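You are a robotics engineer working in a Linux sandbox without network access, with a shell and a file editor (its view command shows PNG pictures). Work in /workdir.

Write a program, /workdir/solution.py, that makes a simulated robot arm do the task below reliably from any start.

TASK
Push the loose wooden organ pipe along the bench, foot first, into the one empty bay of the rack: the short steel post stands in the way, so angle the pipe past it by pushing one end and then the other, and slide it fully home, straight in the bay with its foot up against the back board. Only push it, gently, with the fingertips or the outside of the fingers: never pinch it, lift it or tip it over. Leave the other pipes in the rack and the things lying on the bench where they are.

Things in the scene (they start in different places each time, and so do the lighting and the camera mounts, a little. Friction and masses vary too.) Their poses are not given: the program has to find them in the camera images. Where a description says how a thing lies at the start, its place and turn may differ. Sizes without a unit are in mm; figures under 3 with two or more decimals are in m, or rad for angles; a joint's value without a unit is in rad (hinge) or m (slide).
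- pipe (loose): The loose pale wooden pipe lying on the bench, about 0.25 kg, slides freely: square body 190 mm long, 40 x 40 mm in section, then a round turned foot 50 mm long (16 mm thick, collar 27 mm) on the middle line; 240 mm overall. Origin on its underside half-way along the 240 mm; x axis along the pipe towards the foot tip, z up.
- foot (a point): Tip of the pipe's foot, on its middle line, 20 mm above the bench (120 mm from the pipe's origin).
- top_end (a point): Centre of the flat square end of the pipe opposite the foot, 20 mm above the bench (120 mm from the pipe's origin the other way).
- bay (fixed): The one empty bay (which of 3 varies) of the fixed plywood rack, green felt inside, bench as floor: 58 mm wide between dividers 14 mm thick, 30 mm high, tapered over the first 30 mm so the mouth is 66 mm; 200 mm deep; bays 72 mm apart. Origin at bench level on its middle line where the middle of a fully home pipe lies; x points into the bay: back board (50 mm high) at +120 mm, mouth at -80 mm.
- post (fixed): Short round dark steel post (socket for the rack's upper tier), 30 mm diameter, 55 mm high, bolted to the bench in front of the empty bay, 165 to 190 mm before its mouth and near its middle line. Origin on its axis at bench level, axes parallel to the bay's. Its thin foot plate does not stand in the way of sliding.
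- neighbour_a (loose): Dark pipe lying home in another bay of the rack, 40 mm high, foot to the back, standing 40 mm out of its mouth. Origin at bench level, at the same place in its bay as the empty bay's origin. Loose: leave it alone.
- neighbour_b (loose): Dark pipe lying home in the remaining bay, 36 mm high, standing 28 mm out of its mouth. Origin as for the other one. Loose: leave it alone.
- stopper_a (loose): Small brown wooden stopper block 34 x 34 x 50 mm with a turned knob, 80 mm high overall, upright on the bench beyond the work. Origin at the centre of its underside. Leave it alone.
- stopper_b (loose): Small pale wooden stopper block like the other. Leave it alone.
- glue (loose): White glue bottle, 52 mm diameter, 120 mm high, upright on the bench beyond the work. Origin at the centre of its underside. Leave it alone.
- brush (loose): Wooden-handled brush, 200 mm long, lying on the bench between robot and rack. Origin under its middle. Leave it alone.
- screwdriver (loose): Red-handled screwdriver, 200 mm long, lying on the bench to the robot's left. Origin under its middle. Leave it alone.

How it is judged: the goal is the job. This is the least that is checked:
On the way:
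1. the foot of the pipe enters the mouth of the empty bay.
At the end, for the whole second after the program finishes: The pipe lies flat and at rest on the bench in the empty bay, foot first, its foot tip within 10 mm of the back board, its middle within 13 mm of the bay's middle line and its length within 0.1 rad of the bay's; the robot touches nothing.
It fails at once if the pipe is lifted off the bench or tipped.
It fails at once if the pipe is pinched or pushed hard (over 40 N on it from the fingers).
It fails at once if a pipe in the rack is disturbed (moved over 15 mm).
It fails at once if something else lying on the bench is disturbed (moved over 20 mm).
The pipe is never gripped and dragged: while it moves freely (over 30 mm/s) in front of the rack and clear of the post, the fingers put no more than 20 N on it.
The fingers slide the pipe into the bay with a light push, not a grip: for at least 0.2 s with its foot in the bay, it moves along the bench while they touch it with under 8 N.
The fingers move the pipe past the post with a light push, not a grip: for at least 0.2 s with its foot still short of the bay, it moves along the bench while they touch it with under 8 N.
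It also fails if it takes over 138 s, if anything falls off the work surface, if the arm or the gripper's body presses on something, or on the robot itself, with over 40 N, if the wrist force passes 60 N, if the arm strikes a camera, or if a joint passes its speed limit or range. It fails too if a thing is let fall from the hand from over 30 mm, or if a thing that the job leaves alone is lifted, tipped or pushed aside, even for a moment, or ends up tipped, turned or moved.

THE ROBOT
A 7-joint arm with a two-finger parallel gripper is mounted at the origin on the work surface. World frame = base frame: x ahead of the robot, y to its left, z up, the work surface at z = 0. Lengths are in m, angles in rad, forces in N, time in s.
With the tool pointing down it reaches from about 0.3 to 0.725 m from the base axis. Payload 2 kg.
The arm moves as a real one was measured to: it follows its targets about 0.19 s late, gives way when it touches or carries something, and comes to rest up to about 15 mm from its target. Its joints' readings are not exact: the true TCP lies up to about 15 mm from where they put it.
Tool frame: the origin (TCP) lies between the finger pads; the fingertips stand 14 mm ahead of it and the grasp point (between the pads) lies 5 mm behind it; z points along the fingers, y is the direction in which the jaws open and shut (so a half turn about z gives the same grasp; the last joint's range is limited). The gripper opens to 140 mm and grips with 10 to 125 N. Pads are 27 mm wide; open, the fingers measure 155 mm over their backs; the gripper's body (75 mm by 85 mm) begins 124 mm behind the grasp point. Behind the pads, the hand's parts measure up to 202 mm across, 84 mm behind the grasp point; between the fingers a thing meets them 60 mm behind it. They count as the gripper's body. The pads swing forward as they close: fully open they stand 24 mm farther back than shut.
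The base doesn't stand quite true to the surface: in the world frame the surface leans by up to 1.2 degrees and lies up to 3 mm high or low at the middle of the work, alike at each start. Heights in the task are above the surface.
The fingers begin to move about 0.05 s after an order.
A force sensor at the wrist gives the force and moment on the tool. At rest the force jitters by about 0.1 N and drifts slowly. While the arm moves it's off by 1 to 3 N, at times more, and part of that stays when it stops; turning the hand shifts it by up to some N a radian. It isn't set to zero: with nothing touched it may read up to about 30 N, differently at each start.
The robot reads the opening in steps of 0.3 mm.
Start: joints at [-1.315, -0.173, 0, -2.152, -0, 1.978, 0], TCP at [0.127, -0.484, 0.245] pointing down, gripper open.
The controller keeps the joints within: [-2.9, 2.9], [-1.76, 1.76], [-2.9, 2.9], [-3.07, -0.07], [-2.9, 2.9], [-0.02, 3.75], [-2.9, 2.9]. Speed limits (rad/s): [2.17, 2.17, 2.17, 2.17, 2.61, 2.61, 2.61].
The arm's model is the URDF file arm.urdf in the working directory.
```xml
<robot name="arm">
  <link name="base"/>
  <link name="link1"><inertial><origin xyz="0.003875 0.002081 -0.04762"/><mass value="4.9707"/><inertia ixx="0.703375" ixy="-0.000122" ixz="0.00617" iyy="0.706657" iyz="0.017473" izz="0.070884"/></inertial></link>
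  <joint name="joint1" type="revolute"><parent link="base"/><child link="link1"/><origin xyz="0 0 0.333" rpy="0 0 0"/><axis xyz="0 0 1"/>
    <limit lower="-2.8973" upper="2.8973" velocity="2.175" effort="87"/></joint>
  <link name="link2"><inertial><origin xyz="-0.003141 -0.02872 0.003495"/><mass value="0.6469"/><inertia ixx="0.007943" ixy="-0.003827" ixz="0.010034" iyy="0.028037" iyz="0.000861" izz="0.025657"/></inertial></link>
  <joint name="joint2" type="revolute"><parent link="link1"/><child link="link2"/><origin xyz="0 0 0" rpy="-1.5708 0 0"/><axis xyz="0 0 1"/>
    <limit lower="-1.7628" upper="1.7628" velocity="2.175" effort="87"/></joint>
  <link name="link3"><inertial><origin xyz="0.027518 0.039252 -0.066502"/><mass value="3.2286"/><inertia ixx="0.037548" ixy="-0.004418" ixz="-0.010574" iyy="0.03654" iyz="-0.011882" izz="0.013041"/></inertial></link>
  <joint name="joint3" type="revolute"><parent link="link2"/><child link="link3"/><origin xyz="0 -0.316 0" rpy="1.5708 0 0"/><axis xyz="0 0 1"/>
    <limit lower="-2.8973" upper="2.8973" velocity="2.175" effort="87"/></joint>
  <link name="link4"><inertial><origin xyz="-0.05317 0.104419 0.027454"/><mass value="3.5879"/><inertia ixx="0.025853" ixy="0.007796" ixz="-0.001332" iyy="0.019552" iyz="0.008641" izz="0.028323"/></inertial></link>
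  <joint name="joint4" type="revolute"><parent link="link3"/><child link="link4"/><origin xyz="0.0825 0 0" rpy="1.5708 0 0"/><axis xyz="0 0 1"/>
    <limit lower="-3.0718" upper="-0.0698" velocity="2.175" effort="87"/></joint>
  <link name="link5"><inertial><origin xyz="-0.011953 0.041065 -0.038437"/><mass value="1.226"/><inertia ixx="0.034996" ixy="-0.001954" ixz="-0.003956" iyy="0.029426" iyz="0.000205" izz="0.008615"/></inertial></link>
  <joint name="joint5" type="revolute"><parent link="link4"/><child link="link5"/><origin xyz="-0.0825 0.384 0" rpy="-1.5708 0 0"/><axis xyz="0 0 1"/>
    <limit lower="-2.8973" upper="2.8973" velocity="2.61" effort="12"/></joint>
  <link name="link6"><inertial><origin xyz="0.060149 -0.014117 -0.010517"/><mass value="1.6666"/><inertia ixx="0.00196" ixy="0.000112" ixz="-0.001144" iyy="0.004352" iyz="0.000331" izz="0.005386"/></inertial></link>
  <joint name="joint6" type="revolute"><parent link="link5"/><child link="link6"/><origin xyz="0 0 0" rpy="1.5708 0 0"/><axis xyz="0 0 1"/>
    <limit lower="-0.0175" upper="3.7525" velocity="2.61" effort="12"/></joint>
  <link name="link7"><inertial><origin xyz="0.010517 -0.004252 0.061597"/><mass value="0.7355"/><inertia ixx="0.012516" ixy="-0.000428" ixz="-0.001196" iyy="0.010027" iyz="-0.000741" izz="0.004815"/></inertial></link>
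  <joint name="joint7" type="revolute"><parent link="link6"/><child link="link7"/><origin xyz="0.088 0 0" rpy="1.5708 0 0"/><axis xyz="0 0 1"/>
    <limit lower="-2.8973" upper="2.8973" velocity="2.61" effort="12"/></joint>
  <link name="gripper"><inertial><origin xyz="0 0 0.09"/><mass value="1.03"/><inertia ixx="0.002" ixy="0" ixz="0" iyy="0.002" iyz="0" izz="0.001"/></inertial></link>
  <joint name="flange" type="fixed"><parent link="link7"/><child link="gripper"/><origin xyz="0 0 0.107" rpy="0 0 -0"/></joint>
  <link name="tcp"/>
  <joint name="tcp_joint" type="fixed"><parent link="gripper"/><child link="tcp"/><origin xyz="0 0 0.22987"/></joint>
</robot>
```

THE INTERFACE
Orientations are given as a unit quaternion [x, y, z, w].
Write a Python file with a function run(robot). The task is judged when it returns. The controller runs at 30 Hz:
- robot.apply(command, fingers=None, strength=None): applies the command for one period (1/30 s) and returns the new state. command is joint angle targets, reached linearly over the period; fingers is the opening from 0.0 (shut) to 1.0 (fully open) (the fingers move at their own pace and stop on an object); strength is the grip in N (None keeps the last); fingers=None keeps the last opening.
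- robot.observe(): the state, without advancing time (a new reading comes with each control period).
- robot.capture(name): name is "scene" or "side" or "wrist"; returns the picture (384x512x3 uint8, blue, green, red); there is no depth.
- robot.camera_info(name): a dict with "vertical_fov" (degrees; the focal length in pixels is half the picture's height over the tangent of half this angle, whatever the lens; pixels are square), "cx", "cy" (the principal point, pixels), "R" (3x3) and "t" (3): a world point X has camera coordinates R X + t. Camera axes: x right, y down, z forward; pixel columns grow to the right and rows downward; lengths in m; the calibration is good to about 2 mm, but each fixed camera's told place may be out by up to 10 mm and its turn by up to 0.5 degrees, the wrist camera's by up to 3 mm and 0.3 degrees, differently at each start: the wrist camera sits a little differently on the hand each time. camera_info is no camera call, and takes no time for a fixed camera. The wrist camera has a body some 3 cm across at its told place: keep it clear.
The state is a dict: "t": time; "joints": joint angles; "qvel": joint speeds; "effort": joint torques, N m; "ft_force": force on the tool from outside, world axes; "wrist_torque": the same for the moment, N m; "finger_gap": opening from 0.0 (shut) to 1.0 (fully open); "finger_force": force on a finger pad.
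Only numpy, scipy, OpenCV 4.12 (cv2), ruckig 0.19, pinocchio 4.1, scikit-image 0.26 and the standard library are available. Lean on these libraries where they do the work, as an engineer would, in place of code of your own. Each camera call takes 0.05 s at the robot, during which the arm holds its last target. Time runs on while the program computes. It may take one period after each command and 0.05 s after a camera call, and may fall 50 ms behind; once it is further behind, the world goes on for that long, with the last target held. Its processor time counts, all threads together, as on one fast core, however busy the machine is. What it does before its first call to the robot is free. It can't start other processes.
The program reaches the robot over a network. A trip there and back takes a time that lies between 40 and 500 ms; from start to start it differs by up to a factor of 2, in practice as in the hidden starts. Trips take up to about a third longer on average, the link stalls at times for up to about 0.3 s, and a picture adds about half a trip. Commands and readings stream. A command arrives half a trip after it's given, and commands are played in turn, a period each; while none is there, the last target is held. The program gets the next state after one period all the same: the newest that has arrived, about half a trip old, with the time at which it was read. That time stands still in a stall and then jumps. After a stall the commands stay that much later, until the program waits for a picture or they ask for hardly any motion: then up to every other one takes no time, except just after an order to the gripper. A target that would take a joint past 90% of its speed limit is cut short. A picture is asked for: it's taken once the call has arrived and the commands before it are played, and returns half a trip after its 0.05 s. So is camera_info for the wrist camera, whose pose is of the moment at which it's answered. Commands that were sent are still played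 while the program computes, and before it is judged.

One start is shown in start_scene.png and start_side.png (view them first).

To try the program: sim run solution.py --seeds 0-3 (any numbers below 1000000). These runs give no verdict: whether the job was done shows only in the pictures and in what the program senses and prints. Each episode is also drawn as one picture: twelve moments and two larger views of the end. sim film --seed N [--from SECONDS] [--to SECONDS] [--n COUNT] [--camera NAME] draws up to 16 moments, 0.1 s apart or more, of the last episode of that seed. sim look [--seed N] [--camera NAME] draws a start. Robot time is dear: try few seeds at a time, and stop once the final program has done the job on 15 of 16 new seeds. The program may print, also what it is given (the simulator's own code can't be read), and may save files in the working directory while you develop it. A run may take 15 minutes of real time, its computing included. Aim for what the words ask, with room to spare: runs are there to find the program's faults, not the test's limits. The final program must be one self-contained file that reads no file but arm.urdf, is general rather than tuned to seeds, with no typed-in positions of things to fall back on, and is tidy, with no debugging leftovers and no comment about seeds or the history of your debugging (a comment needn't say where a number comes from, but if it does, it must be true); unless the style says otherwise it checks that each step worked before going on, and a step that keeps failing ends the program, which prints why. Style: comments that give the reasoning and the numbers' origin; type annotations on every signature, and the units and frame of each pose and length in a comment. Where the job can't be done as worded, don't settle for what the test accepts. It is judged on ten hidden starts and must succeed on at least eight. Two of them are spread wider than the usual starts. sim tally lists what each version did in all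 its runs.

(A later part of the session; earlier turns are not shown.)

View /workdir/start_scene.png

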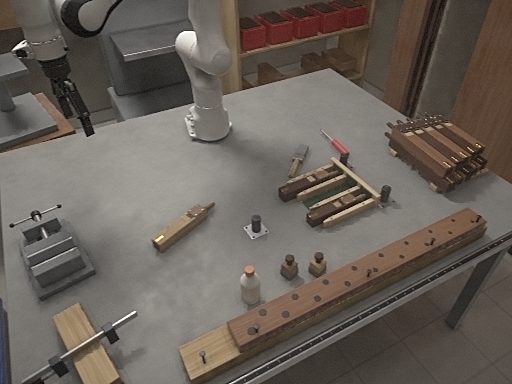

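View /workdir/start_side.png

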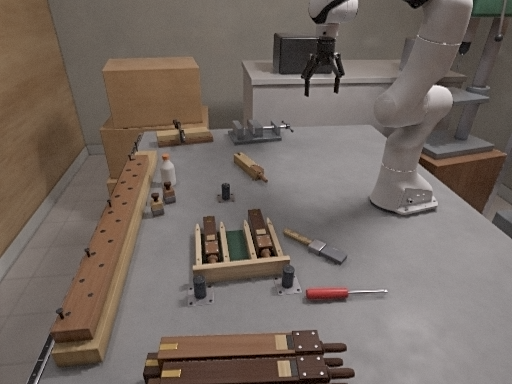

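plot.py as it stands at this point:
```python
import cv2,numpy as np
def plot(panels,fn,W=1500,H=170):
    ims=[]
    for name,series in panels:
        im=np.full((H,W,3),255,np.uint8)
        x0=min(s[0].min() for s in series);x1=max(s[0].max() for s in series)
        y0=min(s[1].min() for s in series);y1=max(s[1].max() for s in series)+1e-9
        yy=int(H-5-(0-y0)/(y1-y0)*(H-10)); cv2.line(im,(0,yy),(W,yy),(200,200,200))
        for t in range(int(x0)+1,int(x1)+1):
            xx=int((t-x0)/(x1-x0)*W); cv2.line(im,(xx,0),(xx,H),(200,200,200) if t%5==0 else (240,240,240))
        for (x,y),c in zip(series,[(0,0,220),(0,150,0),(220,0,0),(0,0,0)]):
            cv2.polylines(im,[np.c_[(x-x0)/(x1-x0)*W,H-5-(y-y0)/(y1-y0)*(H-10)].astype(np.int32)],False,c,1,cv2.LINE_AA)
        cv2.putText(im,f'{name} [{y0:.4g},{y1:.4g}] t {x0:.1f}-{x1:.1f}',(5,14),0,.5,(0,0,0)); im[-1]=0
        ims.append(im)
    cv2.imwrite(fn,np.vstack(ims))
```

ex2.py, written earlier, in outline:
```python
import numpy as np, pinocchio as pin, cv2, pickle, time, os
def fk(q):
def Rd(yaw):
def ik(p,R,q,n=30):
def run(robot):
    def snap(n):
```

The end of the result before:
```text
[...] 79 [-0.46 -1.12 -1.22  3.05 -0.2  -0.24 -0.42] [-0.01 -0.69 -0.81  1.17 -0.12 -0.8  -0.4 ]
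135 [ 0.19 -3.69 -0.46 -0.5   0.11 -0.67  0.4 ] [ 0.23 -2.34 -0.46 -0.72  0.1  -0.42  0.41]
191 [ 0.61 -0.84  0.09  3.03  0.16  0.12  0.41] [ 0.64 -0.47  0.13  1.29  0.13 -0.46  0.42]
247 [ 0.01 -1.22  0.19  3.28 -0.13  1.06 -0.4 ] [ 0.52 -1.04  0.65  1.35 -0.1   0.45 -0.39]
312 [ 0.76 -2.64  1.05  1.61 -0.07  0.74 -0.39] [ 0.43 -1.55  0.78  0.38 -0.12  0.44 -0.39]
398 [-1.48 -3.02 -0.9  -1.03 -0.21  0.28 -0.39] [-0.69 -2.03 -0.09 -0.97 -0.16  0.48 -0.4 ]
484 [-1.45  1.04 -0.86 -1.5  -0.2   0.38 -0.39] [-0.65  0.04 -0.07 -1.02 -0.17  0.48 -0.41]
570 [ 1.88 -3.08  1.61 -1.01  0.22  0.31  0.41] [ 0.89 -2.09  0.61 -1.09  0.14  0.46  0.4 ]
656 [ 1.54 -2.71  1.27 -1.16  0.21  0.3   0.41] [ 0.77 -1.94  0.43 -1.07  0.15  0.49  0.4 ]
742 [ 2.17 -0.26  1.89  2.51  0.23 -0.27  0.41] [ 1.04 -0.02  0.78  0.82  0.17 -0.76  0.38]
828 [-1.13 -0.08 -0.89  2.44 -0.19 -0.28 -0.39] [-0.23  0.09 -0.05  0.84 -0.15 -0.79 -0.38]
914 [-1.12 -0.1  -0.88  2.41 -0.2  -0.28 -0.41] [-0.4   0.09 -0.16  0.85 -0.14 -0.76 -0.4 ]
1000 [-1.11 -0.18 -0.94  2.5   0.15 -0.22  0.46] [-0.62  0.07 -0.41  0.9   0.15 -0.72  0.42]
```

```bash
cd /workdir; cat > v0.py <<'E'
import cv2,numpy as np,pickle,glob
def load():
    S=[]
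    for f in sorted(glob.glob('d/ex[12]*')):
        o=pickle.load(open(f,'rb'))
        if isinstance(o,tuple): o=o[0]
        S.append(o)
    return S
if __name__=='__main__':
  S=load();R=[]
  for o in S:
    w=[x for x in o if x[0]=='wrist']
    x=w[4] if len(o)==13 else w[3]
    im=x[1].astype(np.float32);b,g,r=cv2.split(im)
    s=b+g+r+30
    f1=(r-b)/s; f2=(g-b)/s; f3=(g-r)/s
    c=lambda f,k:cv2.cvtColor(np.clip((f-np.median(f))*k+60,0,255).astype(np.uint8),cv2.COLOR_GRAY2BGR)
    R.append(np.hstack([x[1],c(f1,1000),c(f2,1500),c(np.minimum(r,g)-b,4)])[:300])
    print(np.median(f1),np.median(f2))
  cv2.imwrite('m0.png',np.vstack(R))
E
python3 v0.py
```

View /workdir/m0.png

```text
-0.0021008404 -0.0056710774
-0.008510638 0.0
-0.005791506 -0.0019305019
-0.00931677 -0.0062695923
-0.010504202 -0.0034188034
-0.0016920473 0.002105263
```

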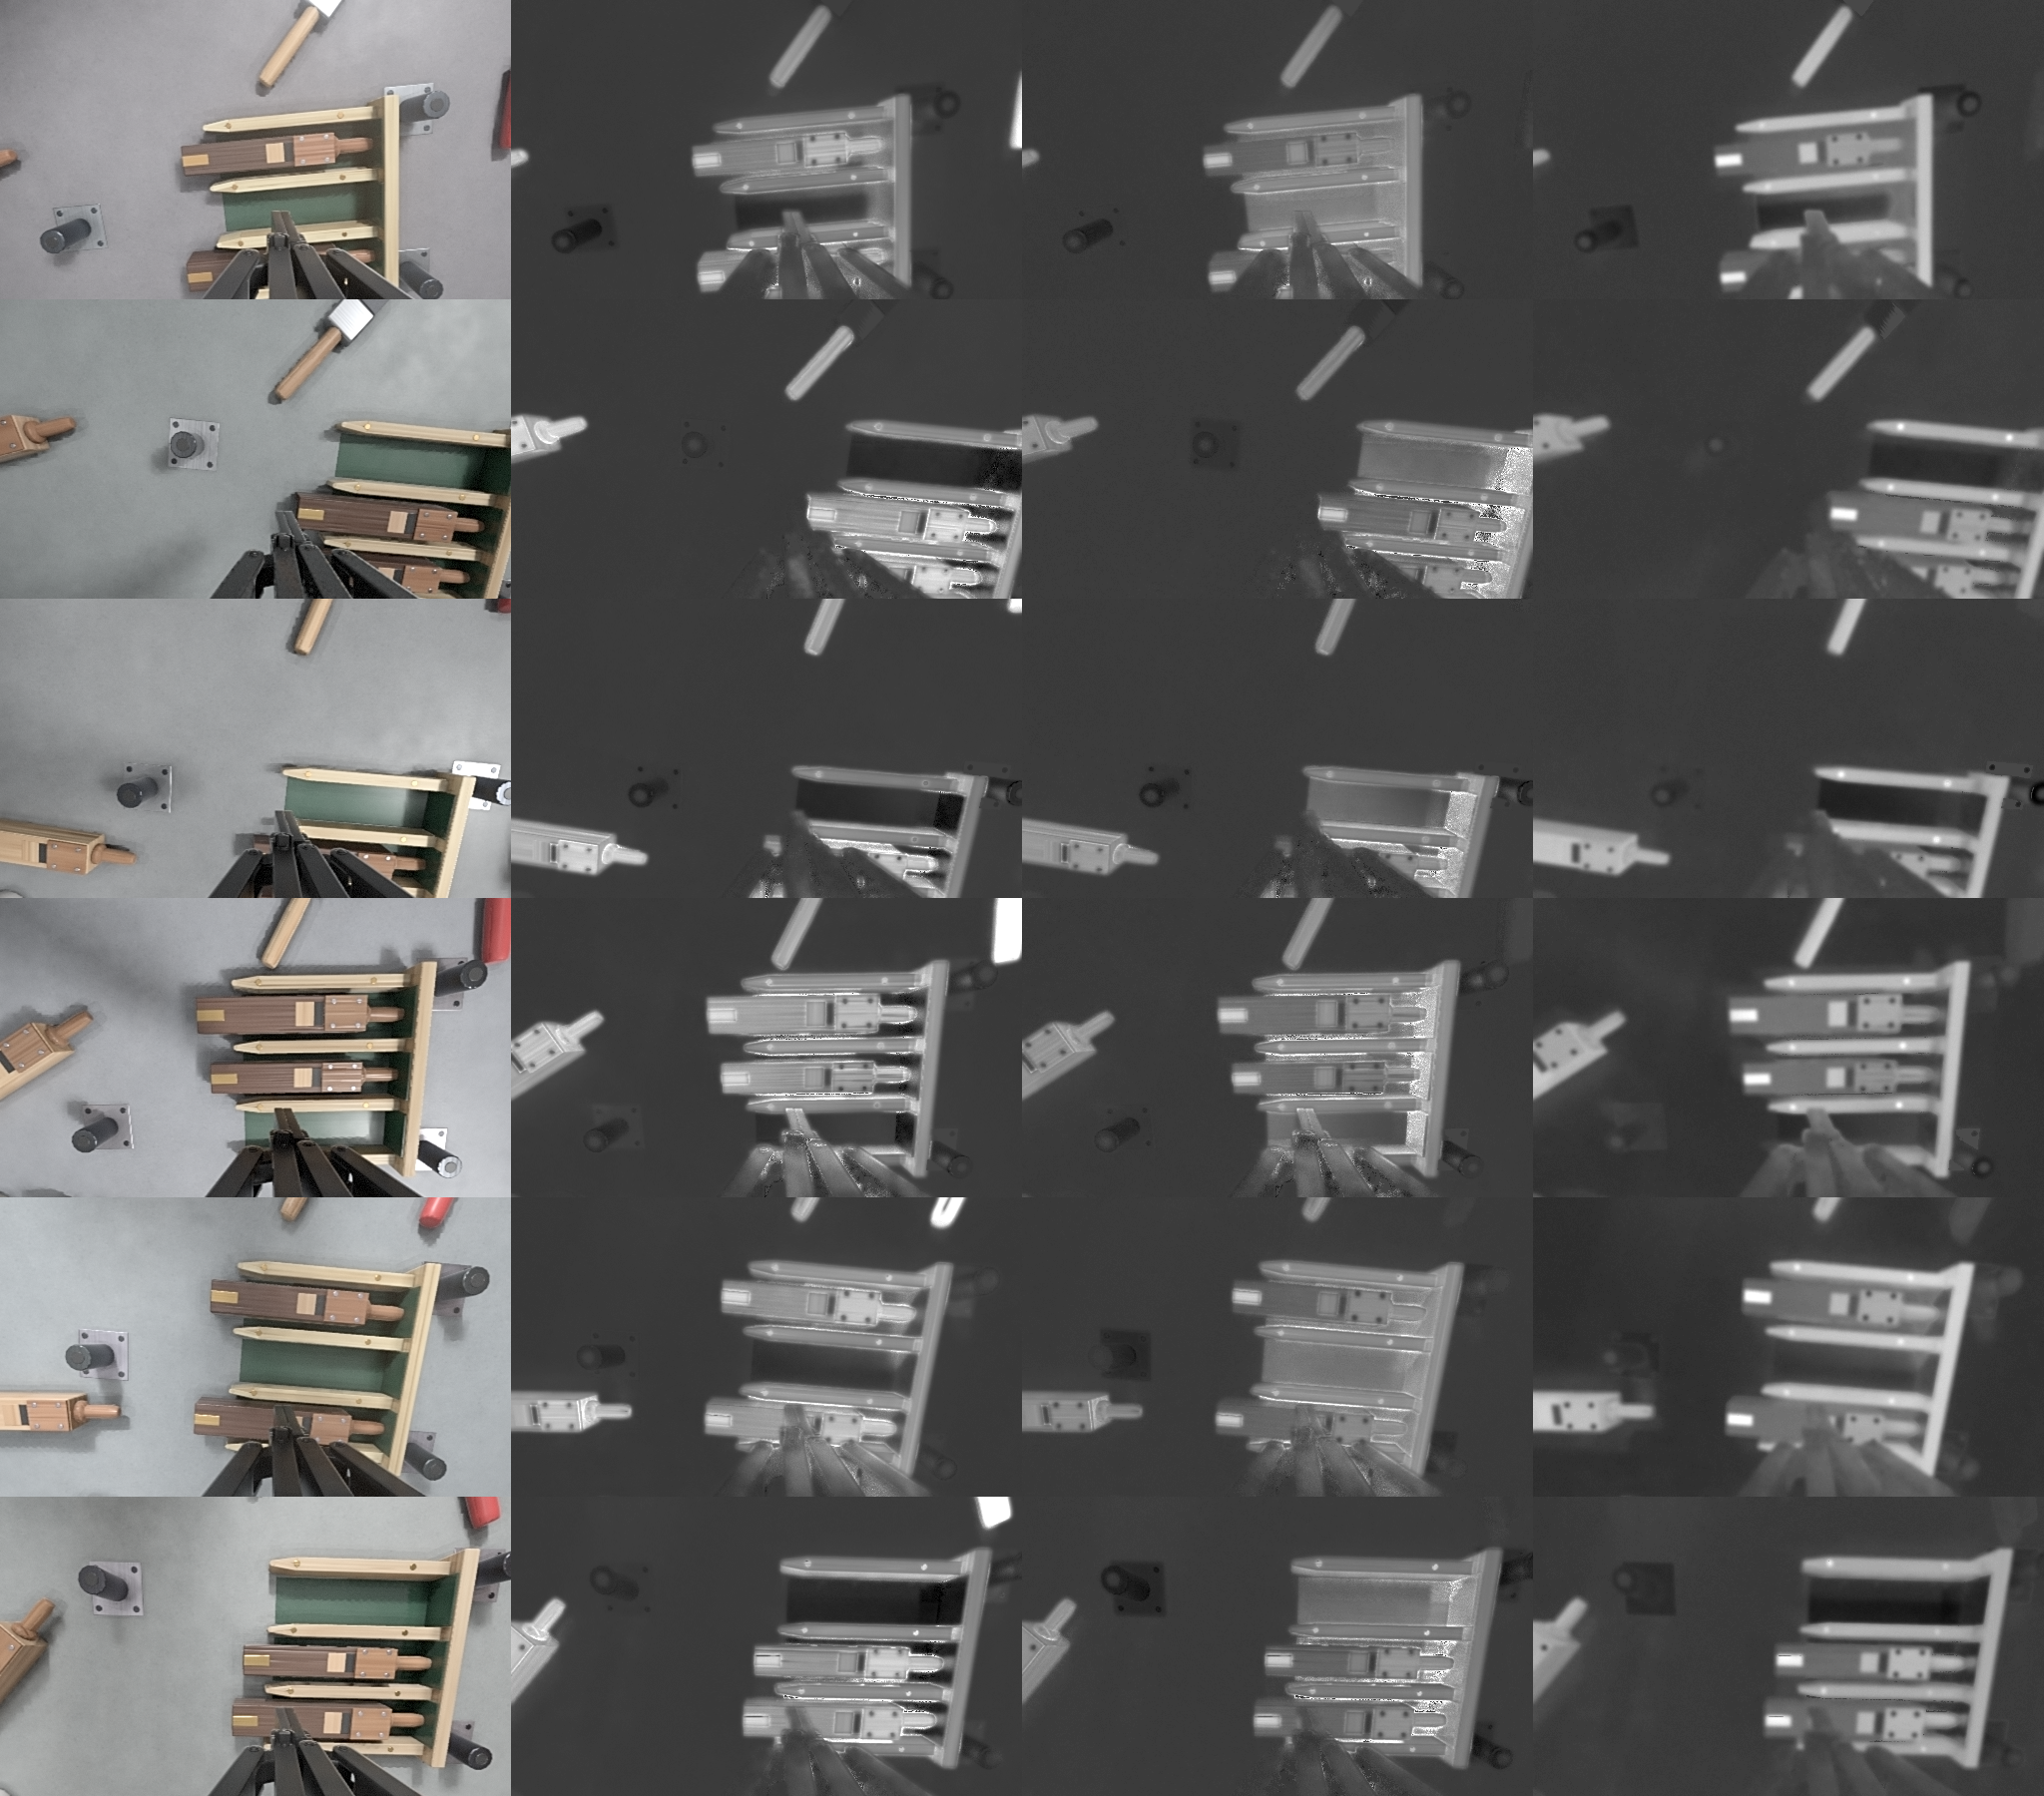

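```bash
cd /workdir; cat > v1.py <<'E'
import cv2,numpy as np,pickle,glob
from scipy.optimize import least_squares
from scipy.spatial.transform import Rotation as Rot
from scipy.ndimage import map_coordinates
from v0 import load
np.set_printoptions(linewidth=170,suppress=True,precision=2)
class View:
    def __init__(s,im,ci):
        s.im=im;s.R=np.array(ci['R']);s.t=np.array(ci['t']);s.f=192/np.tan(np.radians(ci['vertical_fov'])/2);s.c=np.array([ci['cx'],ci['cy']]);s.k=0
        b,g,r=cv2.split(im.astype(np.float32));y=np.minimum(r,g)-b; s.y=y-np.median(y)
        s.hand=cv2.dilate(((cv2.blur(im.max(2),(5,5))<75)&(np.arange(384)[:,None]>205)).astype(np.uint8),np.ones((7,7)))
    def proj(s,X,k=None,df=0):
        k=s.k if k is None else k
        P=X@s.R.T+s.t;n=P[...,:2]/P[...,2:]
        return s.c+s.f*(1+df)*n*(1+k*(n**2).sum(-1,keepdims=True))
def prism(xy,z0,z1): return np.array([[x,y,z] for x,y in xy for z in (z0,z1)])
def box(x0,x1,y0,y1,z0,z1): return prism([(x0,y0),(x1,y0),(x1,y1),(x0,y1)],z0,z1)
def rack(th=.012,hl=.12):
    return [prism([(-.08,y-.003),(-.05,y-.007),(.12,y-.007),(.12,y+.007),(-.05,y+.007),(-.08,y+.003)],0,.03) for y in(-.108,-.036,.036,.108)]+[box(.12,.12+th,-hl,hl,0,.05)]
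def place(X,p):
    c,s=np.cos(p[2]),np.sin(p[2]);return X@np.array([[c,s,0],[-s,c,0],[0,0,1]])+[p[0],p[1],0]
def rect(v,z,res=.002):
    xs=np.arange(.25,.8,res);ys=np.arange(-.5,.5,res)
    X=np.stack(np.broadcast_arrays(xs[:,None],ys[None],z),-1);u=v.proj(X).astype(np.float32)
    return u
def coarse(v):
    u=rect(v,.03,.004);m=cv2.remap(np.clip(v.y,0,40),u,None,1);best=(-1e9,)
    for a in np.arange(1.2,1.95,.03):
        T=np.zeros((81,81),np.float32)
        for P in rack():
            w=place(P,(0,0,a));cv2.fillConvexPoly(T,cv2.convexHull((w[:,1::-1]/.004*16+640).astype(np.int32)),1,cv2.LINE_8,4)
        T-=cv2.blur(T,(9,9))
        r=cv2.filter2D(m,-1,T);_,mx,_,l=cv2.minMaxLoc(r)
        if mx>best[0]:best=(mx,.25+l[1]*.004,-.5+l[0]*.004,a)
    return np.array(best[1:])
def edges(v,parts,tf,rad):
    U=[v.proj(tf(P)) for P in parts];H=[cv2.convexHull(u.astype(np.float32),returnPoints=False)[:,0] for u in U]
    X=[];N=[];I=[]
    for i,(P,u,h) in enumerate(zip(parts,U,H)):
        for a,b in zip(h,np.roll(h,-1)):
            d=u[b]-u[a];L=np.linalg.norm(d);n=int(L/3)
            if n<1: continue
            s=(np.arange(n)+.5)/n;x=P[a]+s[:,None]*(P[b]-P[a]);nn=np.array([d[1],-d[0]])/L
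            w=v.proj(tf(x))+3*nn
            ok=np.array([all(cv2.pointPolygonTest(U[j][H[j]].astype(np.float32),tuple(p),True)<-2 for j in range(len(parts)) if j!=i) for p in w])
            X.append(x[ok]);N+= [nn]*ok.sum();I+=[i]*ok.sum()
    X=np.vstack(X);N=np.array(N);I=np.array(I);u=v.proj(tf(X))
    ok=(u[:,0]>5)&(u[:,0]<506)&(u[:,1]>5)&(u[:,1]<378);X,N,u,I=X[ok],N[ok],u[ok],I[ok]
    o=np.arange(-rad-1,rad+1.01,.5);S=u[:,None]+o[None,:,None]*N[:,None]
    pr=map_coordinates(v.y,[S[...,1],S[...,0]],order=1);g=pr[:,:-4]-pr[:,4:];o=o[2:-2]
    k=g.argmax(1);r=np.arange(len(k));kk=np.clip(k,1,len(o)-2)
    a,b,c=g[r,kk-1],g[r,kk],g[r,kk+1];off=o[kk]+.25*(a-c)/np.minimum(a-2*b+c,-1e-6)
    ok=(k==kk)&(b>5)&(v.hand[u[:,1].astype(int),u[:,0].astype(int)]==0)
    return X[ok],N[ok],(u+off[:,None]*N)[ok],I[ok]
if __name__=='__main__':
  ims=[]
  for si,o in enumerate(load()):
    w=[x for x in o if x[0]=='wrist']
    for x in (w[2:5] if len(o)==13 else w[1:4]):
        v=View(x[1],x[2]);p=np.r_[coarse(v),0,0,0,0,0]
        def tf(X,p): return place(Rot.from_rotvec([p[4],p[5],0]).apply(X),p)+[0,0,p[3]]
        for rad in(6,4,3,3):
            X,N,u,I=edges(v,rack(.012+p[7]),lambda X:tf(X,p),rad);th=p[7]
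            def res(p):
                Y=X.copy();Y[Y[:,0]>.125,0]+=p[7]-th
                return np.r_[((v.proj(tf(Y,p),p[6])-u)*N).sum(1),p[6]*1e3]
            r=least_squares(res,p,loss='soft_l1',f_scale=.5);p=r.x;v.k=p[6]
        print(si,(-v.R.T@v.t),p*1e3,len(X),np.median(abs(r.fun)).round(2))
        im=cv2.resize(v.im,None,fx=2,fy=2)
        for a,b in zip(u,v.proj(tf(X,p))): cv2.circle(im,tuple(np.int32(a*2+1)),1,(0,0,255));cv2.circle(im,tuple(np.int32(b*2+1)),1,(255,0,0))
    ims.append(im[100:650,300:])
  cv2.imwrite('m0.png',np.vstack([np.hstack(ims[:2]),np.hstack(ims[2:4]),np.hstack(ims[4:])]))
E
python3 v1.py
```

View /workdir/m0.png

```text
0 [0.43 0.02 0.46] [ 524.07  104.14 1651.46    3.09  -21.7   -19.25    0.02    3.05] 296 0.44
0 [0.42 0.22 0.46] [ 523.13  110.04 1644.11    7.28   -6.72   19.76    0.02    3.71] 309 0.34
0 [0.43 0.08 0.36] [ 521.82  106.99 1653.08    4.46  -20.92   20.82    0.06    3.39] 327 0.48
1 [0.43 0.02 0.46] [ 537.93  241.61 1460.11    0.08  -44.25  -27.08    0.02    4.77] 237 0.61
1 [0.42 0.22 0.46] [ 537.99  265.47 1471.23   -0.57   68.48  -57.24   -0.03  -11.14] 215 0.58
1 [0.43 0.08 0.36] [  442.47   209.85  1958.45   168.95   807.78 -1022.9      0.    -605.29] 4 0.0
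2 [ 0.45 -0.03  0.46] [ 688.84  226.19 1470.1     2.33  -44.13   -1.64    0.05   26.87] 117 0.25
2 [0.44 0.17 0.46] [ 689.07  228.83 1472.11    3.17  -53.71   -5.83    0.08    6.96] 165 0.32
2 [0.51 0.13 0.36] [ 685.5   233.36 1482.3    -2.84  -16.3   -56.33    0.01   16.22] 155 0.24
3 [ 0.45 -0.03  0.46] [ 576.42  178.57 1582.54    5.99  -16.86  -33.44   -0.06   -4.64] 244 0.41
3 [0.44 0.17 0.46] [ 576.27  192.79 1575.53    9.9   -11.5     1.58   -0.03   -8.71] 281 0.43
3 [0.51 0.13 0.36] [ 574.18  181.   1578.8     6.15  -24.79   -6.59   -0.23    1.25] 359 0.56
4 [ 0.45 -0.03  0.46] [ 565.07  174.21 1486.28    4.58  -10.72  -79.06   -0.13   -7.41] 236 0.52
4 [0.44 0.17 0.46] [ 565.89  188.57 1485.47    6.42    2.58  -36.39    0.     -7.81] 289 0.47
4 [0.51 0.13 0.36] [ 561.87  178.78 1487.53    0.36   52.47  -63.83   -0.05    2.37] 312 0.53
5 [ 0.45 -0.03  0.46] [ 560.86  214.33 1533.72    1.99  -37.13   36.31   -0.      6.4 ] 198 0.65
5 [0.44 0.17 0.46] [ 560.59  233.29 1549.47    9.29   10.59  -60.85   -0.03  -10.53] 256 0.65
5 [0.51 0.13 0.36] [ 559.5   219.05 1529.73    7.04 -104.85   20.02    0.11    0.61] 378 0.68
```

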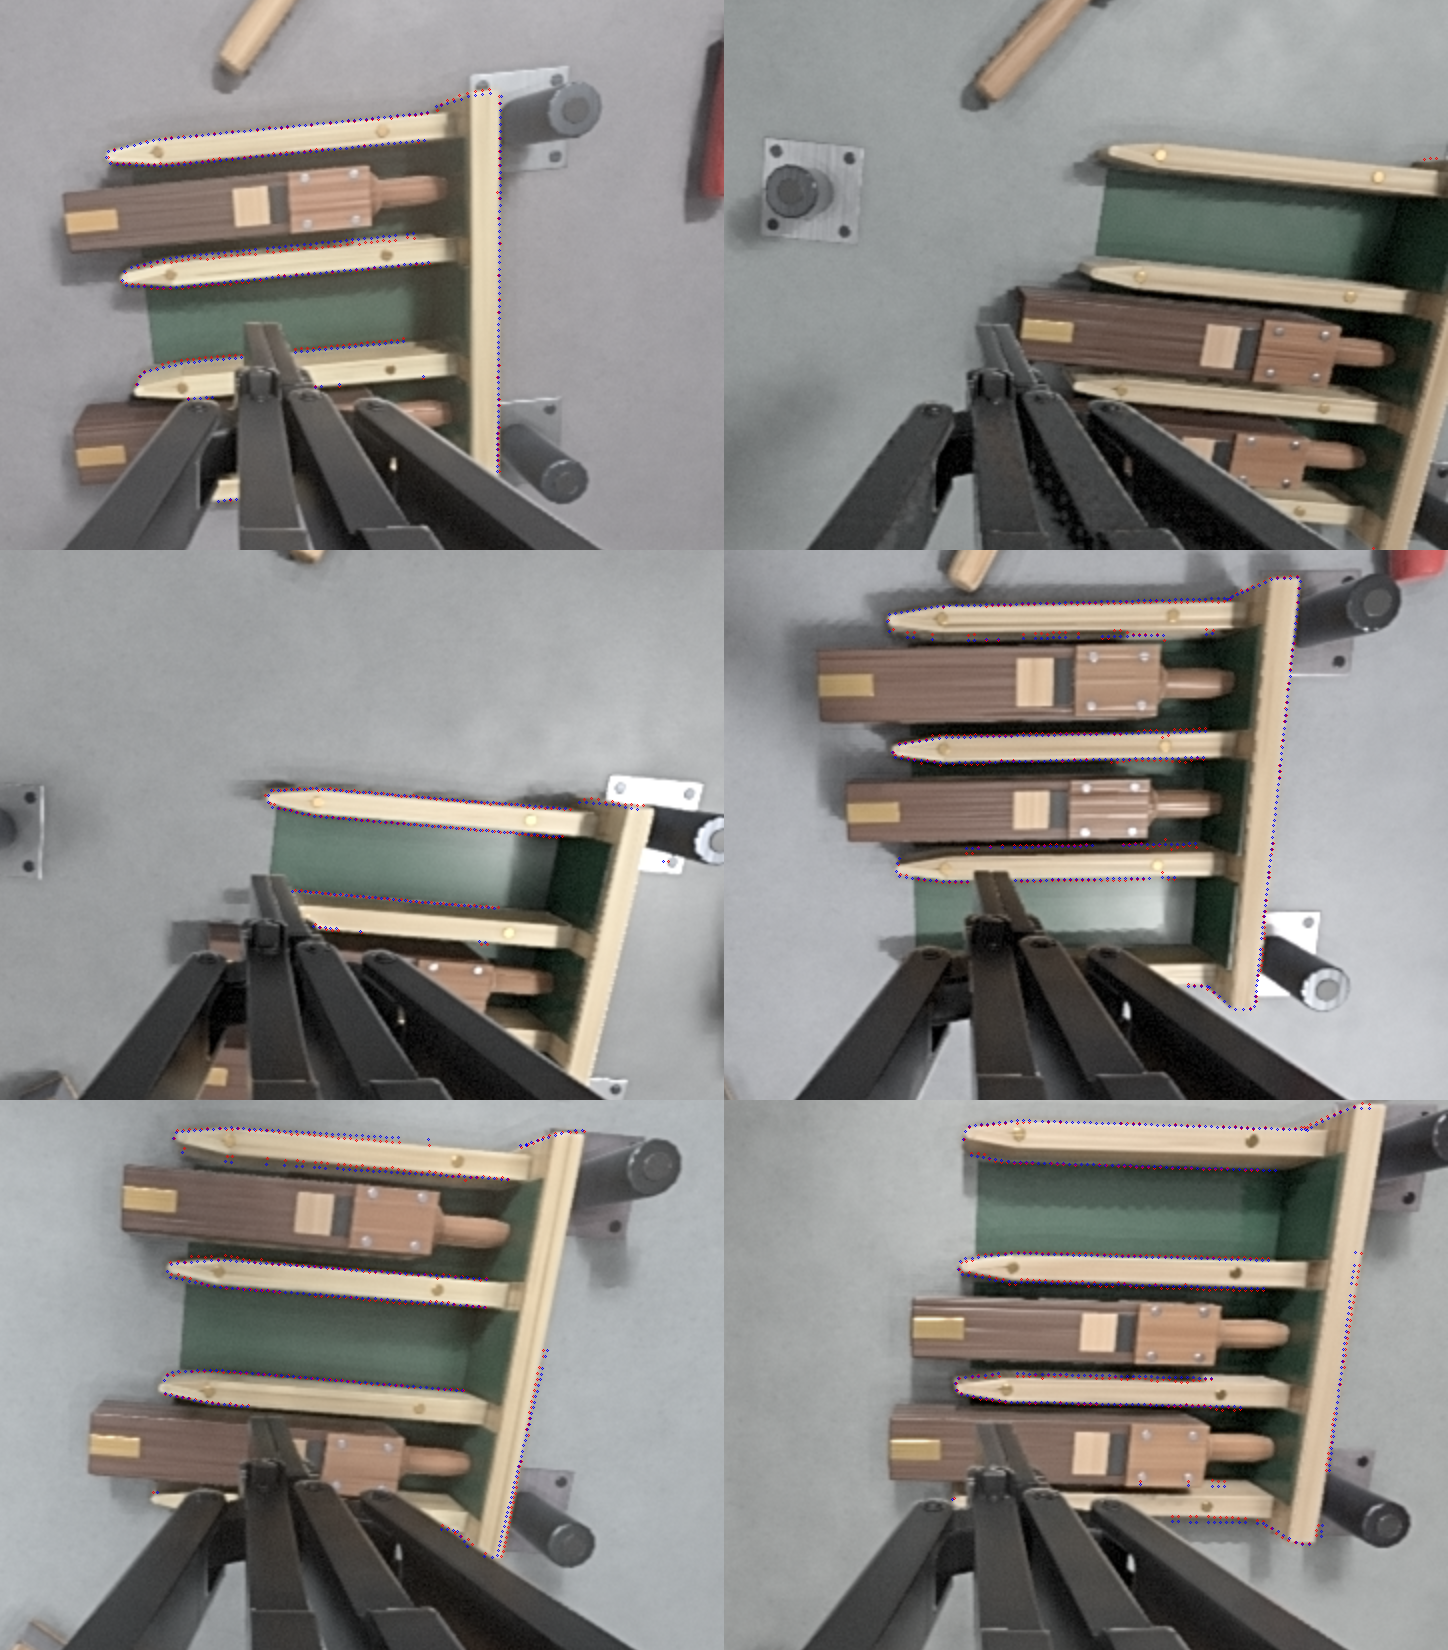

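```bash
cd /workdir; cat > ba.py <<'E'
from v1 import *
from scipy.sparse import lil_matrix
S=load();sift=cv2.SIFT_create(contrastThreshold=.015)
for si,o in enumerate(S):
    V=[View(x[1],x[2]) for x in o if x[0]=='wrist']
    if len(o)==13: V=V[1:]
    Fe=[]
    for v in V:
        v.k=-.06
        im=cv2.resize(cv2.cvtColor(v.im,6),None,fx=2,fy=2,interpolation=cv2.INTER_CUBIC)
        kp,d=sift.detectAndCompute(im,cv2.resize(1-v.hand,None,fx=2,fy=2));Fe.append(((np.array([k.pt for k in kp])-.25+.5)/2-.5,d))
    Mt=[]
    for i in range(len(V)):
      for j in range(i):
        if np.linalg.norm(V[i].R.T@V[i].t-V[j].R.T@V[j].t)<.04: continue
        for a,b in cv2.BFMatcher().knnMatch(Fe[i][1],Fe[j][1],2):
            if a.distance<.65*b.distance: Mt.append((i,j,*Fe[i][0][a.queryIdx],*Fe[j][0][a.trainIdx]))
    Mt=np.array(Mt);I=Mt[:,0].astype(int);J=Mt[:,1].astype(int)
    def rays(p,I,u):
        R=np.array([Rot.from_rotvec(p[2+6*i:5+6*i]).as_matrix()@v.R.T for i,v in enumerate(V)]);C=np.array([-v.R.T@v.t+p[5+6*i:8+6*i] for i,v in enumerate(V)])
        d=(u-V[0].c)/V[0].f/(1+p[1]);n=d.copy()
        for _ in range(8): n=d/(1+p[0]*(n**2).sum(1,keepdims=True))
        return C[I],np.einsum('nij,nj->ni',R[I],np.c_[n,np.ones(len(n))])
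    def epi(p):
        c1,d1=rays(p,I,Mt[:,2:4]);c2,d2=rays(p,J,Mt[:,4:6]);n=np.cross(d1,c2-c1);n/=np.linalg.norm(n,axis=1,keepdims=True)
        return (n*d2).sum(1)*276
    p=np.zeros(2+6*len(V));ok=abs(epi(p))<8
    for it in range(3):
        r=least_squares(lambda p:np.r_[epi(p)[ok]/.4,p[1]/1e-5,p[2:]/np.tile([.005]*3+[.002]*3,len(V))],p,loss='soft_l1');p=r.x;ok=abs(epi(p))<1.5
    cov=np.linalg.inv(r.jac.T@r.jac)
    print(si,len(Mt),ok.sum(),'k %.4f +- %.4f'%(p[0],cov[0,0]**.5),np.median(abs(epi(p)[ok])));print(p[2:].reshape(-1,6)*1e3)
E
python3 ba.py
```

```text
0 888 636 k 0.0330 +- 0.0046 0.27327408020685595
[[  5.42  15.34   3.55   4.81  -0.03   3.93]
 [ -5.73   1.57  -1.86  -3.06   1.27   0.72]
 [ -2.9   15.12 -21.06   5.66  -0.47  -0.41]
 [  6.9  -14.     0.31  -6.08  -2.67 -11.06]
 [ -1.33  -5.45   1.22  -3.36   0.72  -0.83]
 [  5.25  -5.67   2.35   2.49   0.35   0.71]]
1 507 314 k -0.0065 +- 0.0045 0.23748528107874511
[[-12.3   10.21   0.09   3.25  -0.04  14.78]
 [  7.65  -2.16   0.58  -3.44  -1.64  -1.11]
 [  3.21  10.38   2.96   1.97   0.47   0.26]
 [  4.27  -6.03  -2.12  -2.76  -1.71  -2.92]
 [-16.67  -3.95  -3.62  -2.43   1.08   3.92]
 [  4.71  -1.74   0.81   3.94   1.5   -1.95]]
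2 399 237 k -0.0159 +- 0.0037 0.2351770448228383
[[ -3.75   3.06  -0.87  -1.87   5.22   6.25]
 [  4.34 -11.35   4.93  -7.23  -1.76  -3.53]
 [  1.3    3.99   0.98  -0.11   0.08  -1.28]
 [  1.59   3.83  -1.59   1.49   1.    -0.31]
 [  1.44  -1.8    3.11  -1.04   0.22   2.42]
 [ -3.63  16.12  -3.91   5.15   0.17   2.97]
 [ 34.6   -6.12  -0.65   1.65  -6.44 -15.22]]
3 456 259 k -0.0023 +- 0.0035 0.2588011746522959
[[-1.42 -1.53 -0.6  -2.18  1.99  4.34]
 [ 2.76 -5.94  3.3  -5.11 -0.79 -1.  ]
 [ 2.55  9.49  4.24  0.69  0.81 -0.51]
 [ 6.37  4.92  1.57  3.21 -1.39 -2.97]
 [-1.28 -1.24 -2.93  1.13 -0.29  1.55]]
4 383 210 k 0.0031 +- 0.0059 0.3117468340537838
[[17.98  6.32  3.3   4.94 -3.1  -0.57]
 [-1.45  0.14 -0.21 -0.87  1.61 -0.59]
 [-4.55  4.71 -0.32  0.1   0.46  0.32]
 [-2.05 -5.77 -2.44 -0.53 -1.22 -0.63]
 [ 2.48 -6.69 -2.69 -0.68  1.18  1.98]]
5 354 189 k -0.0073 +- 0.0043 0.2191149996729409
[[ 9.39 -3.7   1.29 -1.2   0.05  0.55]
 [-0.1  -5.61  1.38 -4.24  1.11  0.42]
 [-0.51  4.02  1.94 -0.32 -0.76 -1.89]
 [-0.36  7.04 -0.06  3.52 -0.39 -1.72]
 [ 1.45  1.8  -3.02  2.    0.08  3.49]]
```

```bash
cd /workdir; cat > ba2.py <<'E'
from v1 import *
S=load()
def rack2(th,hl=.12): 
    r=rack(th,hl); r[-1]=box(.12,.12+th,-hl,hl,.049,.05); return r
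W=[]
for si,o in enumerate(S):
    w=[x for x in o if x[0]=='wrist']
    ww=(w[2:5] if len(o)==13 else w[1:4])
    p=np.r_[coarse(View(*ww[1][1:3])),0]
    for x in ww: W.append([si,View(x[1],x[2]),p.copy()])
g=np.array([0,.015,.12,0])
tf=lambda X,p:place(X,p)+[0,0,p[3]]
for rad in(9,7,5,4,3,3):
    Ed=[]
    for w in W:
        w[1].k=g[0];Ed.append(edges(w[1],rack2(g[1],g[2]),lambda X:tf(X,w[2]),rad))
    def res(z):
        R=[]
        for i,(w,(X,N,u,I)) in enumerate(zip(W,Ed)):
            Y=X.copy();b=I==4;Y[b,0]=.12+(Y[b,0]-.12)*z[1]/g[1];Y[b,1]*=z[2]/g[2]
            R.append(((w[1].proj(tf(Y,z[4+4*i:8+4*i]),z[0])-u)*N).sum(1)+z[3])
        return np.concatenate(R)
    r=least_squares(res,np.r_[g,np.concatenate([w[2] for w in W])],loss='soft_l1',f_scale=.5,x_scale='jac');g=r.x[:4]
    for i,w in enumerate(W): w[2]=r.x[4+4*i:8+4*i]
    print(g*1e3,np.median(abs(r.fun)),len(r.fun))
for w in W: print(w[0],-w[1].R.T@w[1].t,w[2]*1e3)
# straightness of the beam edge
for si,o in enumerate(S):
  for x in o:
    if x[0]!='wrist': continue
    v=View(x[1],x[2]);P=[]
    for c in range(4,508,3):
        pr=v.y[335:384,c-1:c+2].mean(1);gr=pr[3:]-pr[:-3];k=gr.argmax()
        if gr[k]>12 and 1<k<len(gr)-2 and not v.hand[335+k,c] and pr[k+3:].min()>15: P.append((c,336.5+k+.5*(gr[k-1]-gr[k+1])/(gr[k-1]-2*gr[k]+gr[k+1]-1e-6)))
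    P=np.array(P)
    if len(P)>50 and np.ptp(P[:,0])>400:
        def res(z):
            d=(P-v.c)/v.f;n=d.copy()
            for _ in range(10): n=d/(1+z[0]*(n**2).sum(1,keepdims=True))
            return (n[:,1]-z[1]-z[2]*n[:,0])*276
        r=least_squares(res,[0,.6,0],loss='cauchy',f_scale=.5);print(si,len(P),r.x*100,np.median(abs(r.fun)))
E
python3 ba2.py
```

```text
[-12.09  15.51 122.55 264.81] 0.6516666619201739 5033
[-37.36  17.6  123.55 248.57] 0.648355106484133 5338
[-40.01  17.75 123.54 238.17] 0.6394423494524399 5317
[-41.92  17.67 123.68 300.57] 0.6176881069768485 5211
[-41.96  17.52 123.6  348.14] 0.593206937755213 5081
[-41.75  17.52 123.59 358.32] 0.5864236108382941 5063
0 [0.43 0.02 0.46] [ 523.23  104.23 1653.85    3.91]
0 [0.42 0.22 0.46] [ 522.59  108.85 1641.76    8.31]
0 [0.43 0.08 0.36] [ 521.39  107.04 1656.7     3.62]
1 [0.43 0.02 0.46] [ 536.1   244.88 1470.85    9.42]
1 [0.42 0.22 0.46] [ 536.94  249.33 1461.69    2.43]
1 [0.43 0.08 0.36] [ 534.56  255.15 1467.54    8.05]
2 [ 0.45 -0.03  0.46] [ 683.52  223.09 1465.12   15.96]
2 [0.44 0.17 0.46] [ 681.25  226.94 1459.14   18.21]
2 [0.51 0.13 0.36] [ 683.98  233.42 1477.52    3.21]
3 [ 0.45 -0.03  0.46] [ 575.23  176.92 1581.51    8.41]
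3 [0.44 0.17 0.46] [ 576.16  179.49 1576.89    8.77]
3 [0.51 0.13 0.36] [ 573.61  179.7  1581.48    6.49]
4 [ 0.45 -0.03  0.46] [ 563.38  171.32 1485.44    7.24]
4 [0.44 0.17 0.46] [ 564.75  175.88 1479.57    5.08]
4 [0.51 0.13 0.36] [ 562.29  177.22 1485.19    0.3 ]
5 [ 0.45 -0.03  0.46] [ 558.99  218.84 1547.16    8.78]
5 [0.44 0.17 0.46] [ 560.14  218.49 1538.36    8.51]
5 [0.51 0.13 0.36] [ 557.78  220.08 1539.7     5.94]
```

```bash
cd /workdir; cat > ex3.py <<'E'
import numpy as np, pinocchio as pin, cv2, pickle, time, os
from scipy.spatial.transform import Rotation as Rot
M=pin.buildModelFromUrdf('arm.urdf'); D=M.createData(); F=M.getFrameId('tcp');G=M.getFrameId('gripper')
def fk(q):
    pin.framesForwardKinematics(M,D,np.array(q,float)); return D.oMf[F].copy()
def Rd(yaw,tilt=0):
    c,s=np.cos(yaw),np.sin(yaw); return np.array([[c,s,0],[s,-c,0],[0,0,-1.]])@Rot.from_rotvec([0,tilt,0]).as_matrix()
def ik(p,R,q,n=30):
    q=np.array(q,float)
    for i in range(n):
        T=fk(q); e=np.r_[p-T.translation,pin.log3(R@T.rotation.T)]
        J=pin.computeFrameJacobian(M,D,q,F,pin.LOCAL_WORLD_ALIGNED)
        J[:,2]=0
        q+=J.T@np.linalg.solve(J@J.T+1e-6*np.eye(6),e)
    return q
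TF=np.array([.72,1.05,0,1.0,.3,.6,.39]);TB=np.array([.05,-.8,0,.35,0,-.03,0])
def run(robot):
    s=robot.observe(); q=np.array(s['joints']);q[2]=0
    out=[];log=[];sg=np.zeros(7)
    T=fk(q); cur=np.r_[T.translation,-1.315,0]
    def snap(n):
        im=robot.capture(n); s=robot.observe(); ci=robot.camera_info(n); out.append((n,im,ci,s)); return ci,s
    def step(x):
        nonlocal q,sg,cur
        q1=ik(x[:3],Rd(x[3],x[4]),q,2);dq=q1-q;q=q1;cur=x
        sg=np.clip(sg+dq/.001,-1,1)
        J=pin.computeFrameJacobian(M,D,q,G,pin.LOCAL_WORLD_ALIGNED)
        K=J.T@np.diag([400]*3+[15]*3)@J+np.diag([40,30,50,25,35,25,10])
        B=J.T@np.diag([37]*3+[2]*3)@J+np.diag([4,6,5,5,3,2,1])
        c=q+np.linalg.solve(K,TB+TF*sg+B@dq*30)
        s=robot.apply(c,fingers=0.);log.append((q.copy(),s,c));return s
    def go(p,d,w=8,pic=True):
        p=np.array(p,float); n=int(d*30);c0=cur.copy()
        for k in range(n+w):
            u=min(1,(k+1)/n); step(c0+(p-c0)*(10*u**3-15*u**4+6*u**5))
        if pic:
            s=snap('wrist')[1];T=fk(s['joints']);print(p,((T.translation-p[:3])*1e3).round(1),(pin.log3(T.rotation@Rd(*p[3:]).T)*1e3).round(0),round(s['t'],1))
    def touch(x,y,yaw=0):
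        go([x,y,.13,yaw,0],1.5);go([x,y,.04,yaw,0],1.2)
        f0=robot.observe()['ft_force'][2]
        while cur[2]>-.015:
            s=step(cur-[0,0,.025/30,0,0])
            if s['ft_force'][2]-f0>3: break
        for k in range(10): step(cur)
        s=snap('wrist')[1];print('touch',fk(s['joints']).translation.round(4),cur[2],s['ft_force'][2]-f0)
        go([x,y,.13,yaw,0],1.,0,False)
    go([.64,-.2,.28,0,.1],2.5)
    go([.64,0.0,.28,0,.1],1.3)
    go([.64,.2,.28,0,.1],1.3)
    go([.62,.2,.13,0,0],1.3)
    go([.55,.1,.13,0,0],1.3)
    for p in eval(open('pts').read()): touch(*p)
    pickle.dump((out,log),open(f'd/ex3_{int(time.time()*1000)}.pkl','wb'))
E
echo "[(.55,.04),(.42,-.05),(.43,-.33),(.62,-.3),(.62,-.16)]" > pts; sim run ex3.py --seeds 1;  echo "[(.62,-.3),(.62,-.16),(.55,.05)]" > pts; sim run ex3.py --seeds 0
cat > an3.py <<'E'
import numpy as np,pickle,glob
from plot import plot
from ex2 import fk
o,l=pickle.load(open(sorted(glob.glob('d/ex3*'))[0],'rb'))
pc=np.array([fk(x[0]).translation for x in l]);p=np.array([fk(x[1]['joints']).translation for x in l]);f=np.array([x[1]['ft_force'] for x in l])
n=np.arange(len(l))/30
ct=np.array([ (lambda d:d[np.linalg.norm(d,axis=1).argmin()])(p[i]-np.vstack([pc[max(0,i-30):i+1]*(1-a)+pc[max(0,i-30)+1:i+2]*a for a in np.arange(0,1,.1)])) for i in range(len(l)-1)])
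plot([(a,[(n,pc[:,i]),(n,p[:,i])]) for i,a in enumerate('xyz')]+[('cross',[(n[:-1],ct[:,i].clip(-.008,.008)*1e3) for i in range(3)]),('f',[(n,f[:,i]-f[100,i]) for i in range(3)])],'m0.png',H=220)
E
python3 an3.py
```

View /workdir/m0.png

```text
seed 1: ran (54.64 s)
  peaks (forces smoothed over 0.04 s; joint_speed as a share of its limit): {'wrist_N': 20.39, 'joint_speed': 0.4}
  printed:
    [ 0.64 -0.2   0.28  0.    0.1 ] [ 1.4 -2.3 -1.7] [-17.   6.   5.] 3.1
    [0.64 0.   0.28 0.   0.1 ] [-0.6  5.3 -0.8] [13.  2. -5.] 5.5
    [0.64 0.2  0.28 0.   0.1 ] [-0.8  5.  -1.6] [11.  5. -3.] 7.8
    [0.62 0.2  0.13 0.   0.  ] [ 1.6 -6.4 -6.5] [-19.  -2.   3.] 10.2
    [0.55 0.1  0.13 0.   0.  ] [-0.9 -6.7  1.1] [-15.  -3.   6.] 12.4
    [0.55 0.04 0.13 0.   0.  ] [ 0.5 -6.1 -0.3] [-15.  -0.   3.] 15.0
    [0.55 0.04 0.04 0.   0.  ] [-0.2 -5.1  6.4] [-13.  -1.   6.] 17.3
    touch [0.5497 0.0349 0.0461] 0.02250000000000004 11.013172827352633
    [ 0.42 -0.05  0.13  0.    0.  ] [-3.6 -5.6  1.5] [-13.  -0.   3.] 22.5
    [ 0.42 -0.05  0.04  0.    0.  ] [-1.5 -4.4 -3.9] [-9.  5.  6.] 24.8
    touch [ 0.4197 -0.0541  0.0136] 0.002500000000000051 14.139525785075417
    [ 0.43 -0.33  0.13  0.    0.  ] [-0.6 -6.4 -1.8] [-9. 10.  7.] 30.9
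    [ 0.43 -0.33  0.04  0.    0.  ] [-3.2 -2.8 -4.2] [-7.  8. 10.] 33.1
    touch [ 0.4274 -0.333   0.0152] 0.004166666666666718 9.928509163634251
    [ 0.62 -0.3   0.13  0.    0.  ] [ 2.2 -1.6 -1.8] [-13.   6.   5.] 39.1
    [ 0.62 -0.3   0.04  0.    0.  ] [-0.7  0.2 -4.6] [-11.   6.   7.] 41.4
    touch [ 0.6197 -0.2999  0.0197] 0.009166666666666719 7.017449543054992
    [ 0.62 -0.16  0.13  0.    0.  ] [-0.4 -0.5 -0.3] [-14.   4.   5.] 47.2
    [ 0.62 -0.16  0.04  0.    0.  ] [-0.5 -0.1 -4.4] [-12.   4.   7.] 49.4
    touch [ 0.6198 -0.1601  0.0189] 0.008333333333333385 7.990415738640555
seed 1 drawn, picture: /workdir/pics/film_7_1.png
1 run
seed 0: ran (40.32 s)
  peaks (forces smoothed over 0.04 s; joint_speed as a share of its limit): {'wrist_N': 11.54, 'joint_speed': 0.43}
  printed:
    [ 0.64 -0.2   0.28  0.    0.1 ] [ 1.5 -2.3 -1.7] [-17.   6.   5.] 3.1
    [0.64 0.   0.28 0.   0.1 ] [-0.7  5.3 -0.7] [13.  1. -5.] 5.6
    [0.64 0.2  0.28 0.   0.1 ] [-0.8  5.1 -1.6] [11.  5. -3.] 8.0
    [0.62 0.2  0.13 0.   0.  ] [ 1.5 -6.4 -6.2] [-19.  -3.   3.] 10.4
    [0.55 0.1  0.13 0.   0.  ] [-0.9 -6.7  1. ] [-15.  -3.   6.] 12.8
    [ 0.62 -0.3   0.13  0.    0.  ] [ 1.2 -6.1 -2.9] [-9.  4. 10.] 15.4
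    [ 0.62 -0.3   0.04  0.    0.  ] [-2.3 -3.3 -4. ] [-7.  5. 12.] 17.7
    touch [ 0.618  -0.3033  0.0196] 0.008333333333333385 7.873364112617114
    [ 0.62 -0.16  0.13  0.    0.  ] [-0.5 -0.8 -0.2] [-12.   3.   3.] 23.7
    [ 0.62 -0.16  0.04  0.    0.  ] [-0.6 -0.1 -4.5] [-10.   4.   5.] 26.0
    touch [ 0.62   -0.1601  0.0188] 0.0033333333333333843 10.695303099037401
    [0.55 0.05 0.13 0.   0.  ] [-1.1 -0.7  0.4] [-12.  -1.   3.] 32.5
    [0.55 0.05 0.04 0.   0.  ] [-0.7 -0.  -4.4] [-11.   1.   6.] 34.7
    touch [0.5499 0.0502 0.0162] 0.004166666666666718 10.565697348981864
seed 0 drawn, picture: /workdir/pics/film_8_0.png
1 run
```

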